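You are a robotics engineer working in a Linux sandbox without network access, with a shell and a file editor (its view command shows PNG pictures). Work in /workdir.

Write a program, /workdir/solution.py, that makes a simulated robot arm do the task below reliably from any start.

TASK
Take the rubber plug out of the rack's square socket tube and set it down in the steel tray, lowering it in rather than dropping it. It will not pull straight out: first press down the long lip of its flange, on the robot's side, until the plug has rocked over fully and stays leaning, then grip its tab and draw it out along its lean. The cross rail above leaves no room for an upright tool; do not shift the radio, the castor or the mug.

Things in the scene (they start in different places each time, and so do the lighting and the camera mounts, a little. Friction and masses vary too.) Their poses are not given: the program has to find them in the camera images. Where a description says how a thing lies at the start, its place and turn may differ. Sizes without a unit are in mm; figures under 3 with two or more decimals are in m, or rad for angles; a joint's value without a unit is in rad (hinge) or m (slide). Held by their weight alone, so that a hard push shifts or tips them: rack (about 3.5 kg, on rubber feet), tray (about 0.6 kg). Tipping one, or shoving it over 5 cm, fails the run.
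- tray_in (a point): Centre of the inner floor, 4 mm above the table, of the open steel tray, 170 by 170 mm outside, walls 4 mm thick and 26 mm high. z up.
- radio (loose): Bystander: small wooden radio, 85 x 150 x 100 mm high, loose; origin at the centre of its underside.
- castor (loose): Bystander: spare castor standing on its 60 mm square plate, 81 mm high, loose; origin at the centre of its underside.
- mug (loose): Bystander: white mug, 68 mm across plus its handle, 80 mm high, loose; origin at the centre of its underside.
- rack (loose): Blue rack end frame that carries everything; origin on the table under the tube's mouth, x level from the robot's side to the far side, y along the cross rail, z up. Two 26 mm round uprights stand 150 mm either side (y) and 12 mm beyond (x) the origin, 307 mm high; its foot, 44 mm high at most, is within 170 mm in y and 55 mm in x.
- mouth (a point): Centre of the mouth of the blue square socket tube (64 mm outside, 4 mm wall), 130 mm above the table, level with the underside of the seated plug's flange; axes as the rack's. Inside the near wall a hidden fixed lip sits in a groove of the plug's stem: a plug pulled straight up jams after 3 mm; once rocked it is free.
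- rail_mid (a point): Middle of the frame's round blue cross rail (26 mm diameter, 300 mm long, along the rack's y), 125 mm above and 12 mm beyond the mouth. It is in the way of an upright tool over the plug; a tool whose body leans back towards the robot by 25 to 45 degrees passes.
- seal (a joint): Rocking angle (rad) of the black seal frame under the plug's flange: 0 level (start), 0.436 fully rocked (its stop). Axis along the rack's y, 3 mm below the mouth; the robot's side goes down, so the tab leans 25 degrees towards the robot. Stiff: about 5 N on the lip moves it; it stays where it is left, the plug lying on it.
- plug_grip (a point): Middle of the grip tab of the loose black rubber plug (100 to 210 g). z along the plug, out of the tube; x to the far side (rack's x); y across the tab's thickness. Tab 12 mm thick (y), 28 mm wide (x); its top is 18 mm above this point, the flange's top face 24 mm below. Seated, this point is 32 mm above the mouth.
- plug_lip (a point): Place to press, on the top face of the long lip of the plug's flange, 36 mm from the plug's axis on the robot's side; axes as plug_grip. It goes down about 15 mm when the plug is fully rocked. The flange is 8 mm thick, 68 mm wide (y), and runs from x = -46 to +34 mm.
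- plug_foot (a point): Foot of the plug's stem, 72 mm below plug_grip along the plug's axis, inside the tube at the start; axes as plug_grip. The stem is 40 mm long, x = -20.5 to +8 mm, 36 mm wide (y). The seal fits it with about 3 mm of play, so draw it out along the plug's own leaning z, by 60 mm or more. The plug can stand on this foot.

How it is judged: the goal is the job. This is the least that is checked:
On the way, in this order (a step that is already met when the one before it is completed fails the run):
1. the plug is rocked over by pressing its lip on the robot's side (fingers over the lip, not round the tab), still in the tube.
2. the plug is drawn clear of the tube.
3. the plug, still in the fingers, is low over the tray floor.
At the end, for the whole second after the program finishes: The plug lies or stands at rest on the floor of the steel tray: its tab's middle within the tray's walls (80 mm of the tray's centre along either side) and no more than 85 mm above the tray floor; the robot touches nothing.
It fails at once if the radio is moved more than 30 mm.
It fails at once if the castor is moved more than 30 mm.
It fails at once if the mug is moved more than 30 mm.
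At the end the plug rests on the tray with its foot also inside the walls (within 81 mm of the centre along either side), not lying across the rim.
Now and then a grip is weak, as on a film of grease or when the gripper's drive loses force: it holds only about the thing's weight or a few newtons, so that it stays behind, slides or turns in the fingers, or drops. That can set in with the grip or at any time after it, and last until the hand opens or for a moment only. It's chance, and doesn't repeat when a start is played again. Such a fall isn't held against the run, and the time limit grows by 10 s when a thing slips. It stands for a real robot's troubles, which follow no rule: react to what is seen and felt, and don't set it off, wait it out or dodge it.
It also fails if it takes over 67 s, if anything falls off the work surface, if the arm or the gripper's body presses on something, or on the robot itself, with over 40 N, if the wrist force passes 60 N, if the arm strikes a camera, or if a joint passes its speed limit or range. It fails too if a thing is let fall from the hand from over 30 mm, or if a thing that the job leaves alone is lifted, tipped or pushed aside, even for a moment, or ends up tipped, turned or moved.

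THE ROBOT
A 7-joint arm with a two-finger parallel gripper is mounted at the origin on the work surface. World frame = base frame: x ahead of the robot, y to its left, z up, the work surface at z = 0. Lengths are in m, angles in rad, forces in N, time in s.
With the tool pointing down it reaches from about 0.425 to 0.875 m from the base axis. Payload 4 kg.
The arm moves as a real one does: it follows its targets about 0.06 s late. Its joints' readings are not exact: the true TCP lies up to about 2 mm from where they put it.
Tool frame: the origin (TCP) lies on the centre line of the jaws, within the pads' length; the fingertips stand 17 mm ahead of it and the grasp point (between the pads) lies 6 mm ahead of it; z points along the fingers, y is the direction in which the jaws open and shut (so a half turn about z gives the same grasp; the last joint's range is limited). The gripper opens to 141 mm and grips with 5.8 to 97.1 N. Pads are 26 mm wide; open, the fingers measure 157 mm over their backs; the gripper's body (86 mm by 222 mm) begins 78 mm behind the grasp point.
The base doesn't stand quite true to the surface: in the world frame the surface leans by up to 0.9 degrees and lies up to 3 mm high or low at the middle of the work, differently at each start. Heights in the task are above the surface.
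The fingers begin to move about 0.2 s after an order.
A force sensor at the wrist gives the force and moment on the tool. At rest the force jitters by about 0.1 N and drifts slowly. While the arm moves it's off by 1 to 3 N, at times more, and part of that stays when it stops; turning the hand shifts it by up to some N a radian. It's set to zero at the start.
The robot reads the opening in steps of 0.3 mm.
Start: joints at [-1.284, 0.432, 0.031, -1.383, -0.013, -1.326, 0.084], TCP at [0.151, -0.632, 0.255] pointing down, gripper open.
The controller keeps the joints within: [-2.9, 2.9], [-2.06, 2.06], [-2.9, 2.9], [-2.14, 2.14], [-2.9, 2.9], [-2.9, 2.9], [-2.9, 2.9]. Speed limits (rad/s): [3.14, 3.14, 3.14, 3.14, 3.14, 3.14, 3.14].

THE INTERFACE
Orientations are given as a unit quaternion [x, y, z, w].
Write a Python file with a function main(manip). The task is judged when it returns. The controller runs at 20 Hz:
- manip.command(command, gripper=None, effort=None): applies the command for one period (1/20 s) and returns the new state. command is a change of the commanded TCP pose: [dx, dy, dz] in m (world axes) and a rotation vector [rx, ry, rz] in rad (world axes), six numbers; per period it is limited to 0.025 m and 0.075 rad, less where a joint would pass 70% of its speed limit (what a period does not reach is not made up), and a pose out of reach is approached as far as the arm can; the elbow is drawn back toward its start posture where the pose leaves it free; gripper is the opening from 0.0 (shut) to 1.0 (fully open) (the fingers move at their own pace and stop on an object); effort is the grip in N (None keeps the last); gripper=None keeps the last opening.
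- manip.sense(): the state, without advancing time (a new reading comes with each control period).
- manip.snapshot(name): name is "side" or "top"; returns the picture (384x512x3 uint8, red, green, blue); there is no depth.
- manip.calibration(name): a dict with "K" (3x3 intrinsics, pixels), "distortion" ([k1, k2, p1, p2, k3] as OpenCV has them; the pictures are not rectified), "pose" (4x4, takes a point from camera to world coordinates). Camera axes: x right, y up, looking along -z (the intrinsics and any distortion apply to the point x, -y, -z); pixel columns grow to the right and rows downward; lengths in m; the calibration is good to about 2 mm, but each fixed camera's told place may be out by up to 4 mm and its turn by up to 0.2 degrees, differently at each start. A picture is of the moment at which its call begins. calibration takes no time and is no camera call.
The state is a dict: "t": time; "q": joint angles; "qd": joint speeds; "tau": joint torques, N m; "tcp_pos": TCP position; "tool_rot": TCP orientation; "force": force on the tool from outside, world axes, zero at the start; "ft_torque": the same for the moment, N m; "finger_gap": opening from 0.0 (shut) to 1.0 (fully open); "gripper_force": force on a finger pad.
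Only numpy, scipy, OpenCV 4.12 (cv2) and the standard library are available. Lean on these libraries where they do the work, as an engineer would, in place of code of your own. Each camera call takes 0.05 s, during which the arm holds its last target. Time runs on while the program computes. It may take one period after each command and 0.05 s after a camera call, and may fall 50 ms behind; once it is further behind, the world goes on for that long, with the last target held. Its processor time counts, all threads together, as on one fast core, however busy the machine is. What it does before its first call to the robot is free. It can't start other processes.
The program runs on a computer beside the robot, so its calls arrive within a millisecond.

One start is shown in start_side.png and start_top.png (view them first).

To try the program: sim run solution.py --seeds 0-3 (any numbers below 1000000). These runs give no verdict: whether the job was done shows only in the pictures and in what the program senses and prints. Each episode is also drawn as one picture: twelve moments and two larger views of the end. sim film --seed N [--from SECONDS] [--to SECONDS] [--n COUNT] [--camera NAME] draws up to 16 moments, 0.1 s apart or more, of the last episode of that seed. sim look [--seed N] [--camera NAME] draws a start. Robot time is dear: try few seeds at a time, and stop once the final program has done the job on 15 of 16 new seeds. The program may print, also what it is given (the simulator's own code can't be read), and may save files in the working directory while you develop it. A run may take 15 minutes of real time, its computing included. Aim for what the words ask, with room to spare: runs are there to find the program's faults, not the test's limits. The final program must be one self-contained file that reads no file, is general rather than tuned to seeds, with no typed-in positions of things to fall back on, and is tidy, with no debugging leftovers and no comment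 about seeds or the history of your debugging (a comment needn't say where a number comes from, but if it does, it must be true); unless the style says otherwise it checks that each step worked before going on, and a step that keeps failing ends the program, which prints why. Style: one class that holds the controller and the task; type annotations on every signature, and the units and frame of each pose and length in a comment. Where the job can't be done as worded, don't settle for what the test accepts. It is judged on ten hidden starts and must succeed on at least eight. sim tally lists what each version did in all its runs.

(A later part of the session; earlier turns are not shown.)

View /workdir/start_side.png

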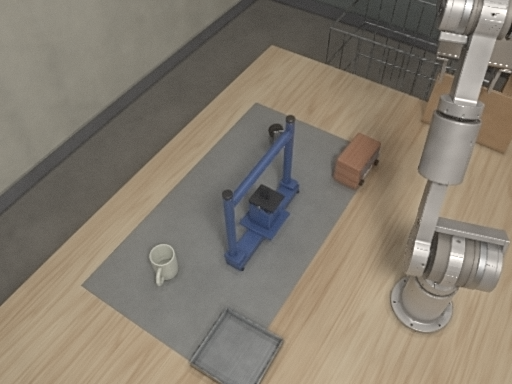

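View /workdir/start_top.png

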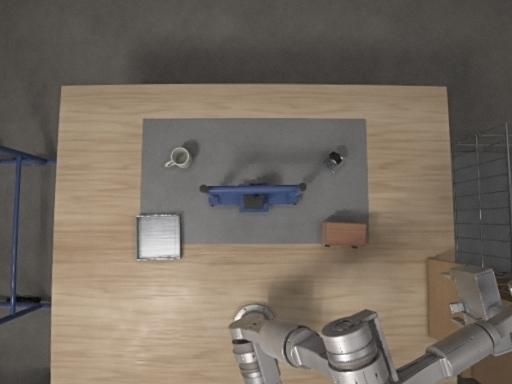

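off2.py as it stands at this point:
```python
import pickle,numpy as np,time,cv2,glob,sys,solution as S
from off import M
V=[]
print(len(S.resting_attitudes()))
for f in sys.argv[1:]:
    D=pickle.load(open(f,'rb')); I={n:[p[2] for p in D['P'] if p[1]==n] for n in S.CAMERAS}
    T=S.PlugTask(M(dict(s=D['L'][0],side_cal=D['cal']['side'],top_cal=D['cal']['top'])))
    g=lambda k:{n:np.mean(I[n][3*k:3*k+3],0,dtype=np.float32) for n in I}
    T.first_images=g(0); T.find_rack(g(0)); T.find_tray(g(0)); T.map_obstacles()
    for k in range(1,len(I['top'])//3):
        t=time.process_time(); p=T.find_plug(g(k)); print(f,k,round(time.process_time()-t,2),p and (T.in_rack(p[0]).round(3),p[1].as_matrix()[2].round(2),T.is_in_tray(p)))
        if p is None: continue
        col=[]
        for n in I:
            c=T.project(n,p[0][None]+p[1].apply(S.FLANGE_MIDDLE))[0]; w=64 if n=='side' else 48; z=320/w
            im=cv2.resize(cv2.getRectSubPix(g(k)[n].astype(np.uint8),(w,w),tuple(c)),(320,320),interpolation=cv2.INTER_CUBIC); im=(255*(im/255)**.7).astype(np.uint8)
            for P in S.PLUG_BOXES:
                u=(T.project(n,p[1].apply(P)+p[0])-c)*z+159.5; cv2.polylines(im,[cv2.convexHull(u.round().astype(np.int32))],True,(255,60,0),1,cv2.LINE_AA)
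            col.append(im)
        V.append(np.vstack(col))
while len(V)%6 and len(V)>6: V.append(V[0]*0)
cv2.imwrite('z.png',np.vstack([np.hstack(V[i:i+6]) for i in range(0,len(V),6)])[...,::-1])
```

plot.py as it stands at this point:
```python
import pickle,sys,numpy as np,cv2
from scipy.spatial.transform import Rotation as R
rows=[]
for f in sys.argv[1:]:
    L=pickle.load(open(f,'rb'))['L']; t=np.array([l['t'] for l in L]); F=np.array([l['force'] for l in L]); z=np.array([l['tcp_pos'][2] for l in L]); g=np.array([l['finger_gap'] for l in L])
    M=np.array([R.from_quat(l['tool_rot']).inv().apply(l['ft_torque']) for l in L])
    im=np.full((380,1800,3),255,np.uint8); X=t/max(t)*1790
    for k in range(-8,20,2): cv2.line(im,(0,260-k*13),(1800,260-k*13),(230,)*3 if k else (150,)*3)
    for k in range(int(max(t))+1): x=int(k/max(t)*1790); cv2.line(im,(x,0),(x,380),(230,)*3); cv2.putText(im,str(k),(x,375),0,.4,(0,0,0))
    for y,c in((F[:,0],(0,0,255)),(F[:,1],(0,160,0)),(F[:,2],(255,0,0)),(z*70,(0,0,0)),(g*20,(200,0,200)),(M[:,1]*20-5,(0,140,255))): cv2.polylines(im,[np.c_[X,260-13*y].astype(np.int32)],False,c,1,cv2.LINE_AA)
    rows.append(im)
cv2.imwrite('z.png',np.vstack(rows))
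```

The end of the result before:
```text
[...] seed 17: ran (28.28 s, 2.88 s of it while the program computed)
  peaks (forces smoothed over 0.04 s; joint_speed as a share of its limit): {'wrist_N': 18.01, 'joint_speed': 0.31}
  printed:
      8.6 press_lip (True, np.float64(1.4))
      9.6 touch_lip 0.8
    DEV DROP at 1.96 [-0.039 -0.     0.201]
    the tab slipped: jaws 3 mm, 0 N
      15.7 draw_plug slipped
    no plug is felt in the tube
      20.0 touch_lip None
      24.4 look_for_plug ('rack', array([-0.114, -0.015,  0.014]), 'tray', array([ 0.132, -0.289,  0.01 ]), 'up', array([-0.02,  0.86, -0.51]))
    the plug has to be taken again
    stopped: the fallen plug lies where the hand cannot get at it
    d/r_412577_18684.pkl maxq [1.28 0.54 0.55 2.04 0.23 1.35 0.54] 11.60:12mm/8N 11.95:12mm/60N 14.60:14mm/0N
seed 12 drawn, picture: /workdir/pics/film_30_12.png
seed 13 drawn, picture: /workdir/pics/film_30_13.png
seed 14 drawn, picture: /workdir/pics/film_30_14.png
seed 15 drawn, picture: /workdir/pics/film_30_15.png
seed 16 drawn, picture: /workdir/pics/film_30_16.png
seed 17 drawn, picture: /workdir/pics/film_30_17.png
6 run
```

```bash
cd /workdir; OPENBLAS_NUM_THREADS=1 python3 off2.py d/r_*; cp z.png z2.png; python3 plot.py d/r_423640* d/r_380538*; python3 - <<'E'
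import pickle,glob,numpy as np
np.set_printoptions(suppress=True,linewidth=200)
L=pickle.load(open(glob.glob('d/r_423640*')[0],'rb'))['L']
for l in L:
    if 9<l['t']<10.7: print(round(l['t'],2),(l['tcp_pos']*1e3).round(1),l['force'].round(1))
E
ls d/r_*
```

View /workdir/z.png

View /workdir/z2.png

View /workdir/pics/film_30_12.png

```text
14
d/r_380538_18654.pkl 1 3.72 (array([-0.228, -0.075,  0.037]), array([-0.03,  0.84,  0.55]), False)
d/r_380538_18654.pkl 2 4.01 (array([-0.289,  0.22 ,  0.02 ]), array([-0.02,  0.85, -0.52]), True)
d/r_393179_18650.pkl 1 4.12 (array([-0.28 , -0.062,  0.043]), array([ 0.83, -0.15,  0.54]), False)
d/r_400102_18619.pkl 1 2.49 (array([-0.147,  0.455,  0.011]), array([-0.  , -0.83, -0.55]), False)
d/r_412577_18684.pkl 1 3.67 (array([-0.114, -0.015,  0.014]), array([-0.02,  0.86, -0.51]), False)
d/r_423640_18650.pkl 1 0.03 None
d/r_423640_18650.pkl 2 3.71 (array([-0.275, -0.064,  0.046]), array([-0.84, -0.  ,  0.55]), False)
9.04 [620.9  96.5 136.9] [ 0.3 -0.5  4.1]
9.09 [620.9  96.5 136.3] [-0.3 -0.8  5.2]
9.14 [620.9  96.5 135.9] [-1.3 -0.9  7.4]
9.19 [620.9  96.5 135.7] [-2.3 -0.4  8.9]
9.24 [620.9  96.6 135.5] [-2.7 -0.6 10. ]
9.29 [620.9  96.6 135.4] [-2.9 -0.5 10.8]
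9.34 [620.9  96.6 135.4] [-2.9 -0.7 10.9]
9.39 [620.8  96.6 135.3] [-3.2 -1.  11.4]
9.44 [620.8  96.6 135.3] [-3.1 -0.6 11.6]
9.49 [620.8  96.6 135.2] [-3.1 -0.6 11.9]
9.54 [620.8  96.6 135.2] [-3.4 -1.  12.2]
9.59 [620.8  96.6 135.1] [-3.3 -0.7 12.9]
9.64 [620.8  96.6 135.1] [-3.4 -0.9 13.2]
9.69 [620.7  96.6 135.1] [-2.8 -1.  12.7]
9.74 [620.6  96.7 135.1] [-1.7 -0.9 11.2]
9.79 [619.9  96.9 134.7] [ 0.6 -0.2  5.1]
9.84 [617.9  97.1 134.2] [-0.1 -0.2  0.7]
9.89 [617.3  97.6 134.9] [ 1.9 -0.3  1.7]
9.94 [616.2  97.7 134.7] [-0.4 -0.1 -0.8]
9.99 [616.   97.7 134.8] [-0.1 -0.2 -0.4]
10.04 [615.9  97.6 135. ] [ 0.1 -0.4 -0.6]
10.09 [615.7  97.5 135.2] [ 0.2 -0.1 -0.4]
10.14 [615.7  97.2 135.3] [ 0.7 -0.5 -0.7]
10.19 [615.9  96.9 135.5] [-0.2 -0.2 -1. ]
10.24 [617.   96.8 136.6] [ 0.6 -0.1 -0.4]
10.29 [618.4  96.8 137.7] [ 0.1 -0.2 -0.1]
10.34 [619.6  96.9 138.5] [-0.1 -0.7  0.9]
10.39 [620.8  97.  138.3] [ 0.5 -0.7  0.3]
10.44 [621.4  97.1 137.4] [ 0.3 -0.2 -0. ]
10.49 [621.7  97.1 136.2] [-4.5 -0.2  8.1]
10.54 [621.7  97.1 135.2] [-7.3  0.2 10.8]
10.59 [621.3  97.2 134.3] [-8.  -0.2  9.7]
10.64 [621.3  97.2 134.6] [-5.5 -0.4  7.2]
10.69 [620.7  97.3 135.6] [ 1.2 -0.  -2.3]
d/r_380538_18654.pkl
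d/r_393179_18650.pkl
d/r_400102_18619.pkl
d/r_412577_18684.pkl
d/r_423640_18650.pkl
```

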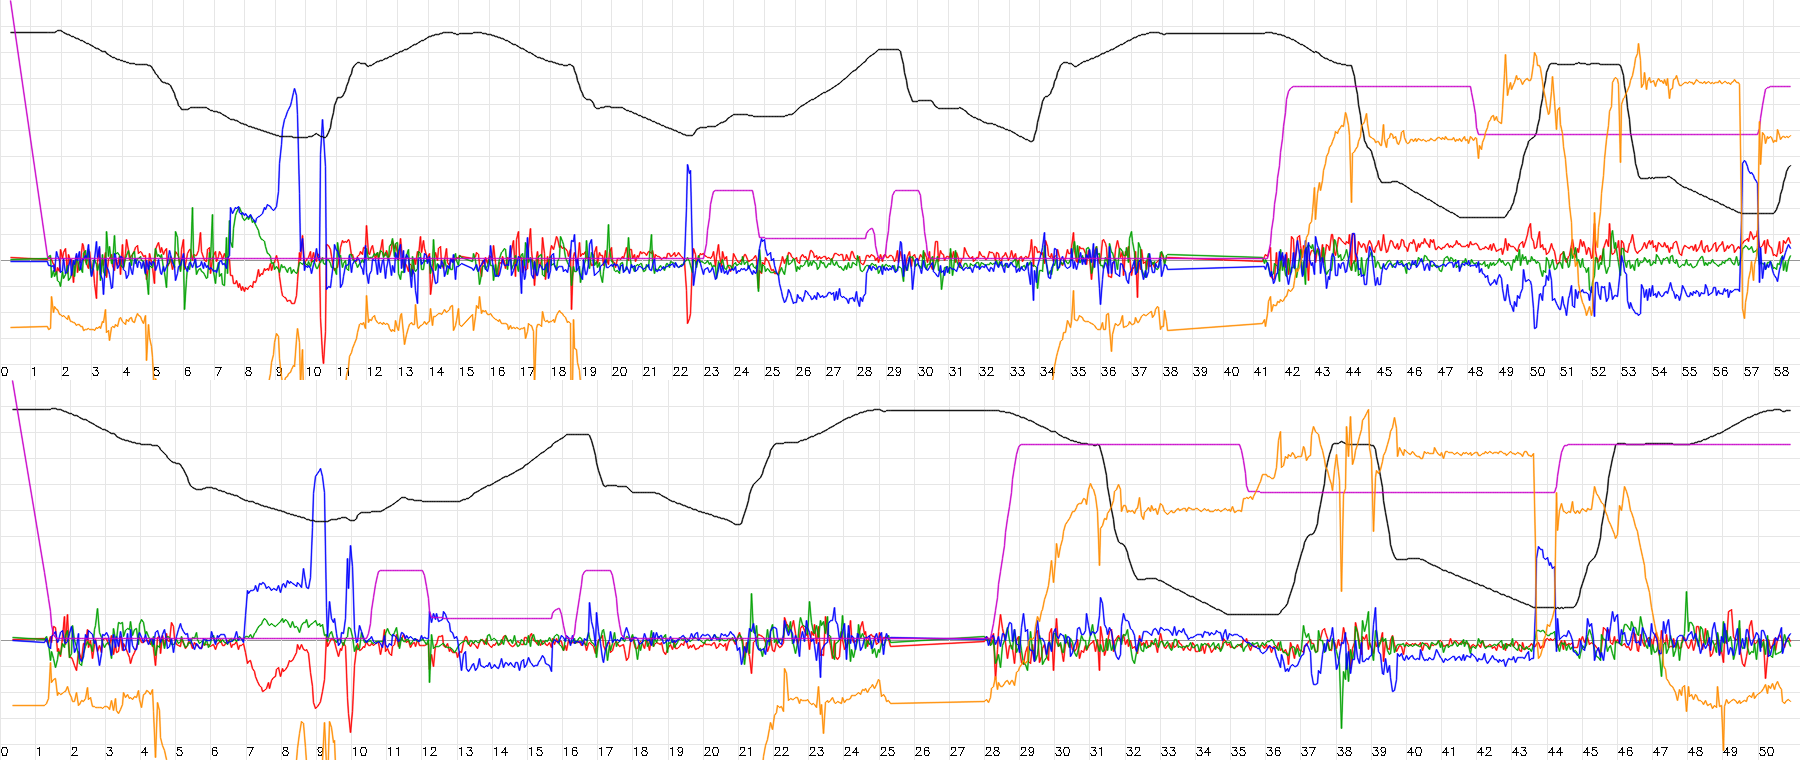

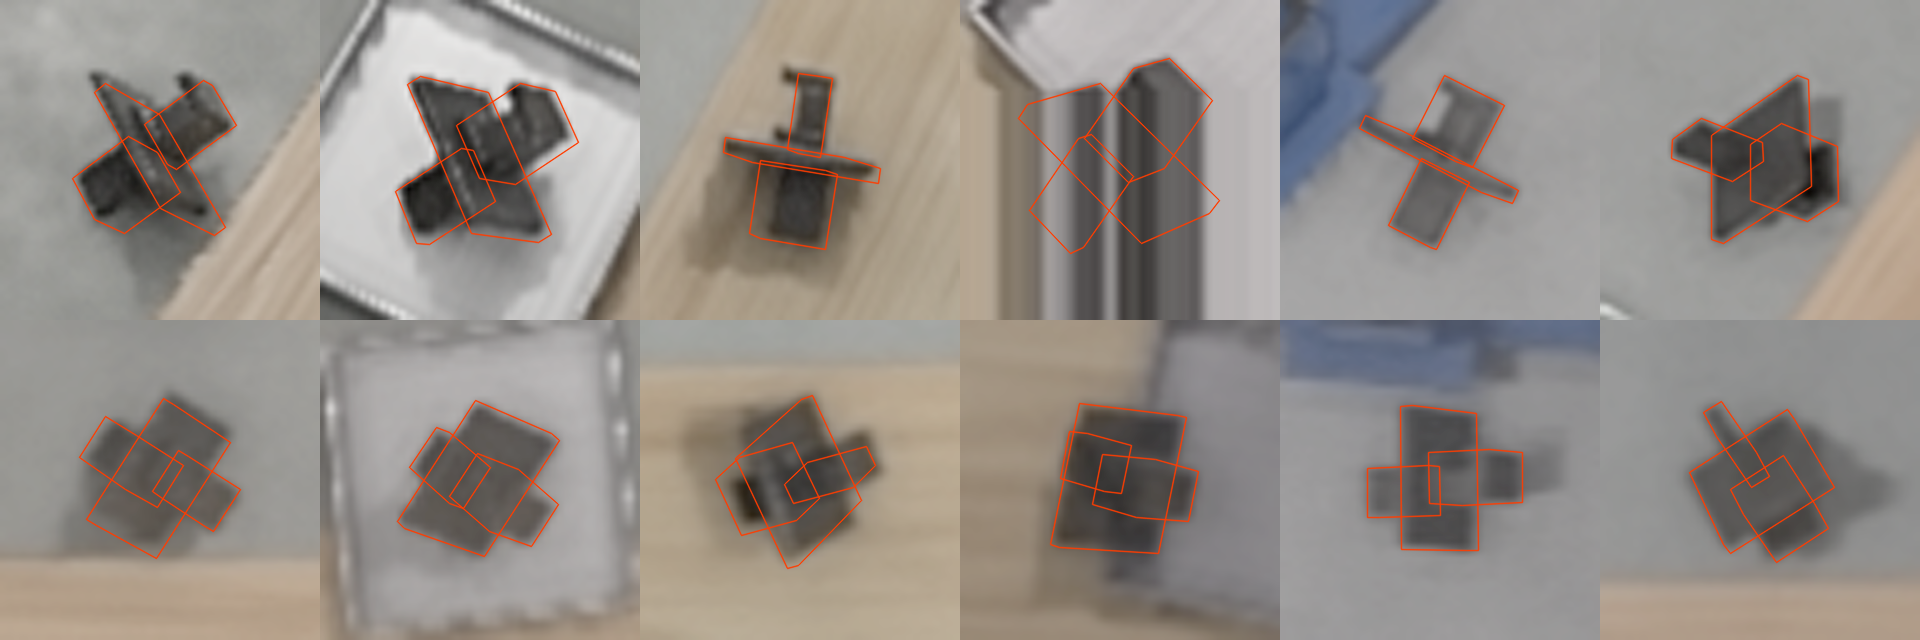

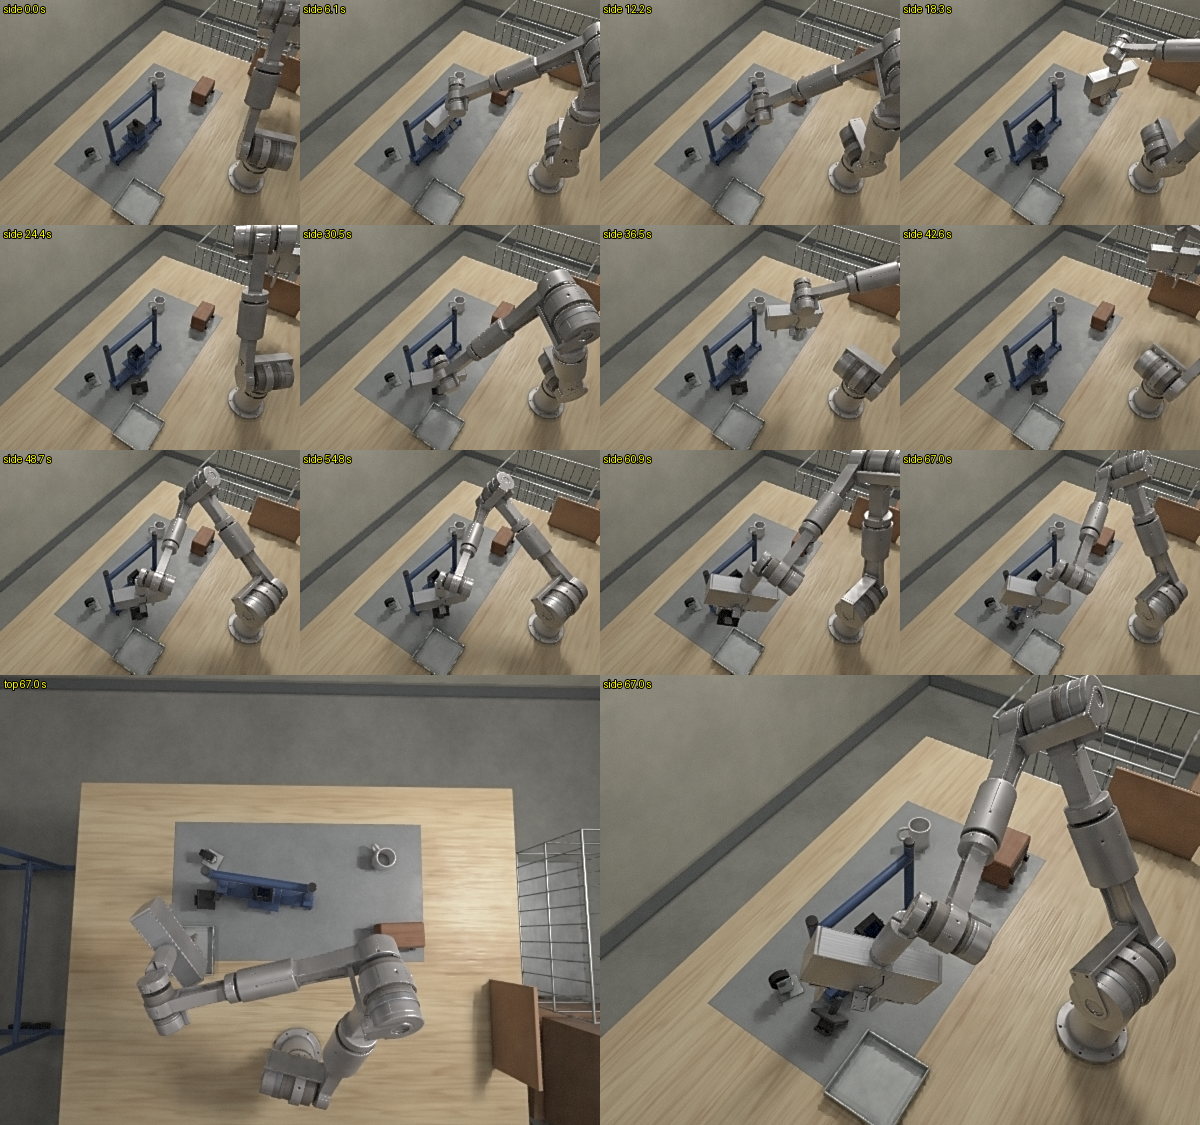

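```bash
cd /workdir; cat > kin.py <<'E'
import numpy as np
from scipy.spatial.transform import Rotation as Rot
SG=(1,1,1,-1,1,-1,1); OFF=[(0,.0725,0),(0,0,.5132),(0,-.0677,0),(0,0,.4439),(0,-.0527,0),(0,0,.3448),(0,0,0)]
Q0=np.array([-1.284,.432,.031,-1.383,-.013,-1.326,.084]); LIM=np.array([2.9,2.06,2.9,2.14,2.9,2.9,2.9])
def fk(q):
    R=np.eye(3);p=np.array([0,0,.2428]);A=[];P=[]
    for j in range(7):
        c,s=np.cos(SG[j]*q[j]),np.sin(SG[j]*q[j])
        A.append(SG[j]*R[:,1 if j%2 else 2]);P.append(p)
        R=R@(np.array([[c,0,s],[0,1,0],[-s,0,c]]) if j%2 else np.array([[c,-s,0],[s,c,0],[0,0,1]])); p=p+R@OFF[j]
    A=np.array(A);P=np.array(P)
    return p,R@np.diag([-1,-1,1]),np.vstack([np.cross(A,p-P).T,A.T]),P
if __name__=='__main__':
    import pickle,glob
    X=[];Y=[];Z=[]
    for f in glob.glob('d/r_*')+glob.glob('old/r_*')+['e1']:
        L=pickle.load(open(f,'rb'))['L'] if f!='e1' else pickle.load(open('d/e1.pkl','rb'))[0]
        for i in range(0,len(L)-6,3):
            if L[i+6]['t']-L[i]['t']>.35: continue
            y=0;x=0
            for k in range(i,i+6):
                q=L[k]['q'];n=np.linalg.svd(fk(q)[2])[2][-1]; n*=np.sign(n[2]); y+=n@(L[k+1]['q']-q)/6; x=x+n*(Q0-q)/6
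            X.append(x);Y.append(y);Z.append(q)
    X,Y,Z=map(np.array,(X,Y,Z)); w=np.linalg.lstsq(X,Y,rcond=None)[0]; print(w.round(4),Y.std(),(Y-X@w).std(),np.polyfit(X.sum(1),Y,1))
    s=X.sum(1)
    for a in np.arange(-2.4,2.4,.2):
        m=(s>a)&(s<a+.2)
        if m.any(): print(round(a,1),m.sum(),Y[m].mean().round(4),Y[m].std().round(4))
E
python3 kin.py
```

```text
[-0.007   0.0948  0.0264 -0.0698  0.0493  0.1323 -0.0121] 0.008351011022170724 0.006853849853387516 [ 0.00214521 -0.0037191 ]
-0.2 15 -0.0008 0.0003
0.0 121 -0.0053 0.0035
0.2 101 -0.01 0.0056
0.4 216 -0.0048 0.0064
0.6 511 -0.0014 0.0051
0.8 602 -0.0002 0.0049
1.0 301 -0.0001 0.0031
1.2 75 -0.0005 0.0157
1.4 25 0.0007 0.0015
1.6 1 -0.149 0.0
1.8 1 -0.0004 0.0
2.0 1 -0.1465 0.0
```

```bash
cd /workdir; python3 - <<'E'
from kin import *
import pickle,glob
np.set_printoptions(suppress=True,linewidth=200)
L=pickle.load(open(glob.glob('d/r_380538*')[0],'rb'))['L']
for i in range(0,len(L)-3,12):
    q=L[i]['q'];n=np.linalg.svd(fk(q)[2])[2][-1]; n*=np.sign(n[2]); l=L[i]
    w=l['tcp_pos']-Rot.from_quat(l['tool_rot']).apply([0,0,.3448])-[0,0,.2428]
    print('%5.1f'%l['t'],q.round(2),'n',n.round(2),'%.4f'%(n@(L[i+3]['q']-q)/3),'%.3f'%np.linalg.norm(w))
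E
```

```text
  0.3 [-1.28  0.43  0.03 -1.39 -0.01 -1.32  0.09] n [-0.5  -0.12  0.74 -0.14 -0.32  0.01  0.25] -0.0000 0.740
  1.8 [-1.23  0.35  0.04 -1.51 -0.01 -1.28  0.07] n [-0.55 -0.12  0.74 -0.14 -0.26  0.01  0.23] -0.0017 0.702
  2.4 [-1.    0.1   0.09 -1.85 -0.01 -1.19  0.08] n [-0.66 -0.1   0.72 -0.11 -0.07  0.    0.08] -0.0053 0.586
  3.0 [-0.62 -0.08  0.27 -2.07  0.03 -1.15  0.26] n [-0.71 -0.1   0.68 -0.09  0.09  0.   -0.07] -0.0133 0.508
  3.6 [-0.27 -0.02  0.44 -2.04  0.01 -1.12  0.5 ] n [-0.69 -0.1   0.7  -0.09  0.06  0.01 -0.02] -0.0144 0.532
  4.2 [-0.07  0.08  0.43 -1.95 -0.03 -1.12  0.57] n [-0.67 -0.08  0.73 -0.11 -0.02  0.01  0.07] -0.0126 0.567
  4.8 [ 0.05  0.09  0.31 -2.01 -0.19 -0.86  0.67] n [-0.67 -0.09  0.72 -0.11 -0.06 -0.    0.09] -0.0108 0.544
  5.4 [ 0.13  0.14  0.22 -2.04 -0.24 -0.75  0.71] n [-0.65 -0.09  0.72 -0.12 -0.13 -0.01  0.15] -0.0086 0.529
  6.0 [ 0.19  0.16  0.15 -2.03 -0.23 -0.74  0.7 ] n [-0.64 -0.1   0.72 -0.12 -0.16 -0.01  0.16] -0.0071 0.529
  6.6 [ 0.25  0.17  0.09 -2.03 -0.23 -0.72  0.69] n [-0.63 -0.1   0.71 -0.12 -0.19 -0.02  0.18] -0.0060 0.525
  7.2 [ 0.29  0.19  0.04 -2.04 -0.22 -0.7   0.69] n [-0.63 -0.11  0.7  -0.12 -0.21 -0.02  0.2 ] -0.0052 0.520
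  7.8 [ 0.33  0.2   0.   -2.04 -0.21 -0.68  0.68] n [-0.62 -0.11  0.7  -0.13 -0.24 -0.02  0.22] -0.0040 0.516
  8.4 [ 0.36  0.22 -0.03 -2.04 -0.2  -0.66  0.68] n [-0.61 -0.12  0.69 -0.13 -0.27 -0.02  0.24] -0.0035 0.512
  9.0 [ 0.38  0.23 -0.06 -2.05 -0.19 -0.65  0.67] n [-0.6  -0.12  0.68 -0.13 -0.29 -0.02  0.26] -0.0029 0.509
  9.6 [ 0.4   0.23 -0.08 -2.05 -0.18 -0.66  0.67] n [-0.6  -0.12  0.68 -0.13 -0.28 -0.01  0.25] -0.0021 0.509
 10.2 [ 0.42  0.22 -0.1  -2.04 -0.18 -0.66  0.66] n [-0.6  -0.13  0.68 -0.13 -0.28 -0.01  0.25] -0.0020 0.511
 10.8 [ 0.44  0.22 -0.11 -2.03 -0.17 -0.67  0.65] n [-0.6  -0.13  0.68 -0.13 -0.28 -0.01  0.25] -0.0021 0.511
 11.4 [ 0.56  0.21 -0.23 -2.09 -0.36 -0.5   0.83] n [-0.58 -0.14  0.65 -0.12 -0.35 -0.04  0.29] -0.0025 0.490
 12.0 [ 0.57  0.22 -0.25 -2.09 -0.37 -0.48  0.84] n [-0.57 -0.14  0.64 -0.12 -0.37 -0.04  0.31] -0.0012 0.488
 12.6 [ 0.58  0.22 -0.26 -2.09 -0.36 -0.48  0.83] n [-0.57 -0.14  0.64 -0.12 -0.37 -0.04  0.31] -0.0010 0.488
 13.2 [ 0.59  0.22 -0.26 -2.08 -0.35 -0.49  0.83] n [-0.57 -0.14  0.64 -0.12 -0.37 -0.04  0.31] -0.0008 0.491
 13.8 [ 0.6   0.2  -0.27 -2.08 -0.35 -0.52  0.83] n [-0.59 -0.14  0.66 -0.12 -0.33 -0.04  0.27] -0.0001 0.492
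 14.4 [ 0.61  0.17 -0.27 -2.08 -0.35 -0.55  0.83] n [-0.62 -0.14  0.67 -0.12 -0.28 -0.03  0.23] -0.0001 0.494
 15.0 [ 0.62  0.14 -0.26 -2.07 -0.36 -0.59  0.83] n [-0.64 -0.14  0.69 -0.11 -0.23 -0.03  0.18] 0.0001 0.496
 15.6 [ 0.63  0.1  -0.26 -2.06 -0.36 -0.64  0.84] n [-0.66 -0.13  0.7  -0.11 -0.17 -0.03  0.13] 0.0000 0.500
 16.2 [ 0.65  0.07 -0.26 -2.06 -0.36 -0.68  0.84] n [-0.68 -0.12  0.7  -0.1  -0.13 -0.02  0.09] -0.0000 0.503
 16.8 [ 0.64  0.08 -0.25 -2.06 -0.34 -0.68  0.82] n [-0.67 -0.12  0.7  -0.11 -0.14 -0.02  0.1 ] 0.0012 0.502
 17.4 [ 0.56  0.17 -0.22 -2.02 -0.15 -0.74  0.65] n [-0.62 -0.14  0.7  -0.12 -0.23 -0.01  0.19] -0.0001 0.509
 18.0 [ 0.54  0.2  -0.22 -2.01 -0.14 -0.72  0.63] n [-0.61 -0.14  0.69 -0.12 -0.26 -0.01  0.22] 0.0004 0.513
 18.6 [ 0.54  0.2  -0.22 -2.01 -0.14 -0.71  0.63] n [-0.61 -0.14  0.69 -0.12 -0.26 -0.01  0.22] 0.0002 0.514
 19.2 [ 0.53  0.22 -0.22 -2.01 -0.13 -0.69  0.62] n [-0.6  -0.14  0.68 -0.12 -0.29 -0.01  0.25] -0.0001 0.511
 19.8 [ 0.53  0.24 -0.22 -2.01 -0.13 -0.67  0.62] n [-0.58 -0.15  0.67 -0.12 -0.31 -0.01  0.27] 0.0001 0.511
 20.4 [ 0.52  0.26 -0.22 -2.01 -0.12 -0.65  0.61] n [-0.57 -0.15  0.66 -0.13 -0.34 -0.01  0.29] -0.0001 0.511
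 21.0 [ 0.51  0.27 -0.22 -2.02 -0.12 -0.63  0.61] n [-0.56 -0.15  0.65 -0.13 -0.36 -0.01  0.31] 0.0016 0.509
 21.6 [ 0.54  0.17 -0.22 -1.98 -0.11 -0.8   0.61] n [-0.63 -0.14  0.7  -0.12 -0.21 -0.01  0.18] 0.0001 0.522
 22.2 [ 0.48  0.16 -0.18 -1.86  0.03 -1.13  0.5 ] n [-0.64 -0.13  0.72 -0.11 -0.15  0.    0.14] 0.0024 0.566
 22.8 [ 0.39  0.08 -0.25 -1.94  0.02 -1.13  0.47] n [-0.67 -0.12  0.71 -0.1  -0.09 -0.    0.07] 0.0007 0.531
 23.4 [ 0.14  0.02 -0.5  -1.97  0.02 -1.15  0.27] n [-0.7  -0.11  0.7  -0.08 -0.08 -0.01  0.03] 0.0039 0.507
 24.0 [-0.4   0.27 -0.63 -1.73  0.17 -1.2  -0.09] n [-0.52 -0.24  0.71 -0.1  -0.31  0.03  0.26] 0.0136 0.589
 24.6 [-0.87  0.49 -0.52 -1.4   0.25 -1.31 -0.13] n [-0.4  -0.24  0.7  -0.12 -0.42  0.08  0.3 ] 0.0123 0.705
 25.2 [-1.    0.54 -0.4  -1.3   0.21 -1.35 -0.07] n [-0.39 -0.22  0.71 -0.13 -0.43  0.07  0.29] 0.0120 0.743
 28.5 [-1.02  0.48 -0.32 -1.37  0.14 -1.32 -0.07] n [-0.44 -0.2   0.72 -0.13 -0.38  0.05  0.28] 0.0078 0.726
 29.1 [-0.8   0.27 -0.23 -1.68 -0.06 -1.27 -0.17] n [-0.58 -0.16  0.73 -0.12 -0.22 -0.01  0.2 ] 0.0037 0.633
 29.7 [-0.42  0.05 -0.   -2.   -0.23 -1.32 -0.17] n [-0.69 -0.1   0.71 -0.1  -0.03 -0.01  0.04] -0.0041 0.533
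 30.3 [-0.02  0.08  0.27 -2.03 -0.22 -1.44 -0.18] n [-0.67 -0.09  0.72 -0.11 -0.01 -0.01  0.06] -0.0097 0.535
 30.9 [ 0.24  0.24  0.37 -1.89 -0.24 -1.53 -0.28] n [-0.63 -0.07  0.75 -0.12 -0.07 -0.04  0.16] -0.0104 0.596
 31.5 [ 0.34  0.31  0.3  -1.88 -0.25 -1.47 -0.29] n [-0.61 -0.07  0.75 -0.12 -0.12 -0.05  0.2 ] -0.0094 0.595
 32.1 [ 0.41  0.41  0.21 -1.97 -0.27 -1.28 -0.26] n [-0.58 -0.08  0.73 -0.13 -0.2  -0.07  0.26] -0.0079 0.560
 32.7 [ 0.45  0.45  0.14 -2.01 -0.27 -1.2  -0.28] n [-0.57 -0.09  0.71 -0.13 -0.23 -0.07  0.29] -0.0067 0.539
 33.3 [ 0.49  0.46  0.08 -2.02 -0.25 -1.17 -0.3 ] n [-0.57 -0.11  0.71 -0.13 -0.25 -0.07  0.3 ] -0.0051 0.533
 33.9 [ 0.52  0.48  0.04 -2.03 -0.24 -1.14 -0.31] n [-0.56 -0.12  0.7  -0.13 -0.27 -0.07  0.31] -0.0043 0.525
 34.5 [ 0.55  0.5   0.   -2.04 -0.23 -1.1  -0.32] n [-0.55 -0.13  0.69 -0.13 -0.29 -0.07  0.33] -0.0036 0.517
 35.1 [ 0.57  0.51 -0.03 -2.05 -0.23 -1.07 -0.33] n [-0.54 -0.13  0.68 -0.13 -0.31 -0.07  0.34] -0.0026 0.511
 35.7 [ 0.58  0.52 -0.05 -2.05 -0.22 -1.07 -0.34] n [-0.54 -0.14  0.67 -0.13 -0.31 -0.06  0.34] -0.0021 0.511
 36.3 [ 0.59  0.52 -0.06 -2.04 -0.21 -1.07 -0.35] n [-0.54 -0.14  0.67 -0.13 -0.32 -0.06  0.35] -0.0020 0.511
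 36.9 [ 0.61  0.47 -0.07 -1.97 -0.19 -1.19 -0.37] n [-0.55 -0.15  0.7  -0.13 -0.27 -0.06  0.31] -0.0017 0.538
 37.5 [ 0.63  0.42 -0.06 -1.88 -0.18 -1.34 -0.38] n [-0.56 -0.14  0.72 -0.13 -0.23 -0.05  0.27] -0.0008 0.575
 38.1 [ 0.64  0.32 -0.07 -1.79 -0.18 -1.52 -0.41] n [-0.59 -0.14  0.74 -0.12 -0.16 -0.04  0.21] -0.0019 0.608
 38.7 [ 0.81  0.43  0.03 -1.6  -0.08 -1.63 -0.17] n [-0.55 -0.12  0.75 -0.13 -0.2  -0.02  0.26] -0.0016 0.674
 39.3 [ 0.86  0.51  0.05 -1.56 -0.06 -1.59 -0.11] n [-0.52 -0.12  0.74 -0.14 -0.24 -0.01  0.29] -0.0011 0.687
 39.9 [ 0.87  0.6   0.04 -1.64 -0.06 -1.42 -0.11] n [-0.5  -0.12  0.72 -0.14 -0.31 -0.01  0.33] -0.0010 0.660
 40.5 [ 0.87  0.61  0.03 -1.64 -0.06 -1.42 -0.11] n [-0.5  -0.12  0.72 -0.14 -0.31 -0.01  0.33] -0.0009 0.660
 41.1 [ 0.88  0.62  0.02 -1.65 -0.05 -1.4  -0.11] n [-0.49 -0.12  0.71 -0.14 -0.32 -0.01  0.34] -0.0006 0.658
 41.7 [ 0.88  0.63  0.02 -1.65 -0.05 -1.38 -0.11] n [-0.49 -0.13  0.71 -0.14 -0.33 -0.01  0.34] -0.0005 0.656
 42.3 [ 0.88  0.65  0.02 -1.66 -0.05 -1.36 -0.11] n [-0.49 -0.13  0.7  -0.14 -0.34 -0.01  0.35] -0.0004 0.654
 42.9 [ 0.88  0.66  0.01 -1.66 -0.05 -1.34 -0.11] n [-0.48 -0.13  0.7  -0.14 -0.34 -0.01  0.35] -0.0003 0.652
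 43.5 [ 0.88  0.67  0.01 -1.66 -0.05 -1.33 -0.11] n [-0.48 -0.13  0.69 -0.14 -0.35 -0.01  0.36] -0.0002 0.651
 44.1 [ 0.88  0.68  0.01 -1.67 -0.05 -1.32 -0.12] n [-0.48 -0.13  0.69 -0.14 -0.36 -0.01  0.36] -0.0001 0.650
 44.7 [ 0.89  0.68  0.01 -1.67 -0.05 -1.32 -0.11] n [-0.48 -0.13  0.69 -0.14 -0.36 -0.01  0.36] -0.0003 0.650
 45.3 [ 0.88  0.66  0.02 -1.55 -0.05 -1.46 -0.11] n [-0.48 -0.13  0.72 -0.14 -0.33 -0.01  0.34] 0.0006 0.689
 45.9 [ 0.88  0.54  0.02 -1.45 -0.05 -1.66 -0.12] n [-0.49 -0.13  0.75 -0.14 -0.26 -0.01  0.3 ] -0.0000 0.721
 46.5 [ 0.85  0.49 -0.03 -1.49 -0.02 -1.63 -0.06] n [-0.51 -0.14  0.75 -0.13 -0.25 -0.    0.28] 0.0012 0.705
 47.1 [ 0.73  0.3  -0.22 -1.71  0.05 -1.35  0.23] n [-0.57 -0.16  0.73 -0.12 -0.22  0.01  0.22] 0.0054 0.621
 47.7 [ 0.62  0.19 -0.33 -1.83  0.07 -1.13  0.45] n [-0.61 -0.16  0.72 -0.11 -0.2   0.01  0.17] 0.0042 0.567
 48.3 [ 0.55  0.13 -0.35 -1.9   0.05 -1.12  0.46] n [-0.64 -0.15  0.72 -0.1  -0.15  0.    0.13] 0.0034 0.543
 48.9 [ 0.34  0.03 -0.54 -1.97  0.02 -1.14  0.35] n [-0.69 -0.12  0.7  -0.08 -0.09 -0.01  0.04] 0.0021 0.505
 49.5 [-0.18  0.22 -0.71 -1.8   0.16 -1.18 -0.04] n [-0.54 -0.24  0.7  -0.09 -0.3   0.02  0.25] 0.0149 0.560
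 50.1 [-0.75  0.47 -0.6  -1.47  0.27 -1.29 -0.16] n [-0.39 -0.26  0.7  -0.11 -0.42  0.08  0.31] 0.0146 0.679
 50.7 [-0.97  0.56 -0.47 -1.29  0.25 -1.35 -0.1 ] n [-0.37 -0.23  0.71 -0.13 -0.44  0.08  0.3 ] 0.0113 0.742
```

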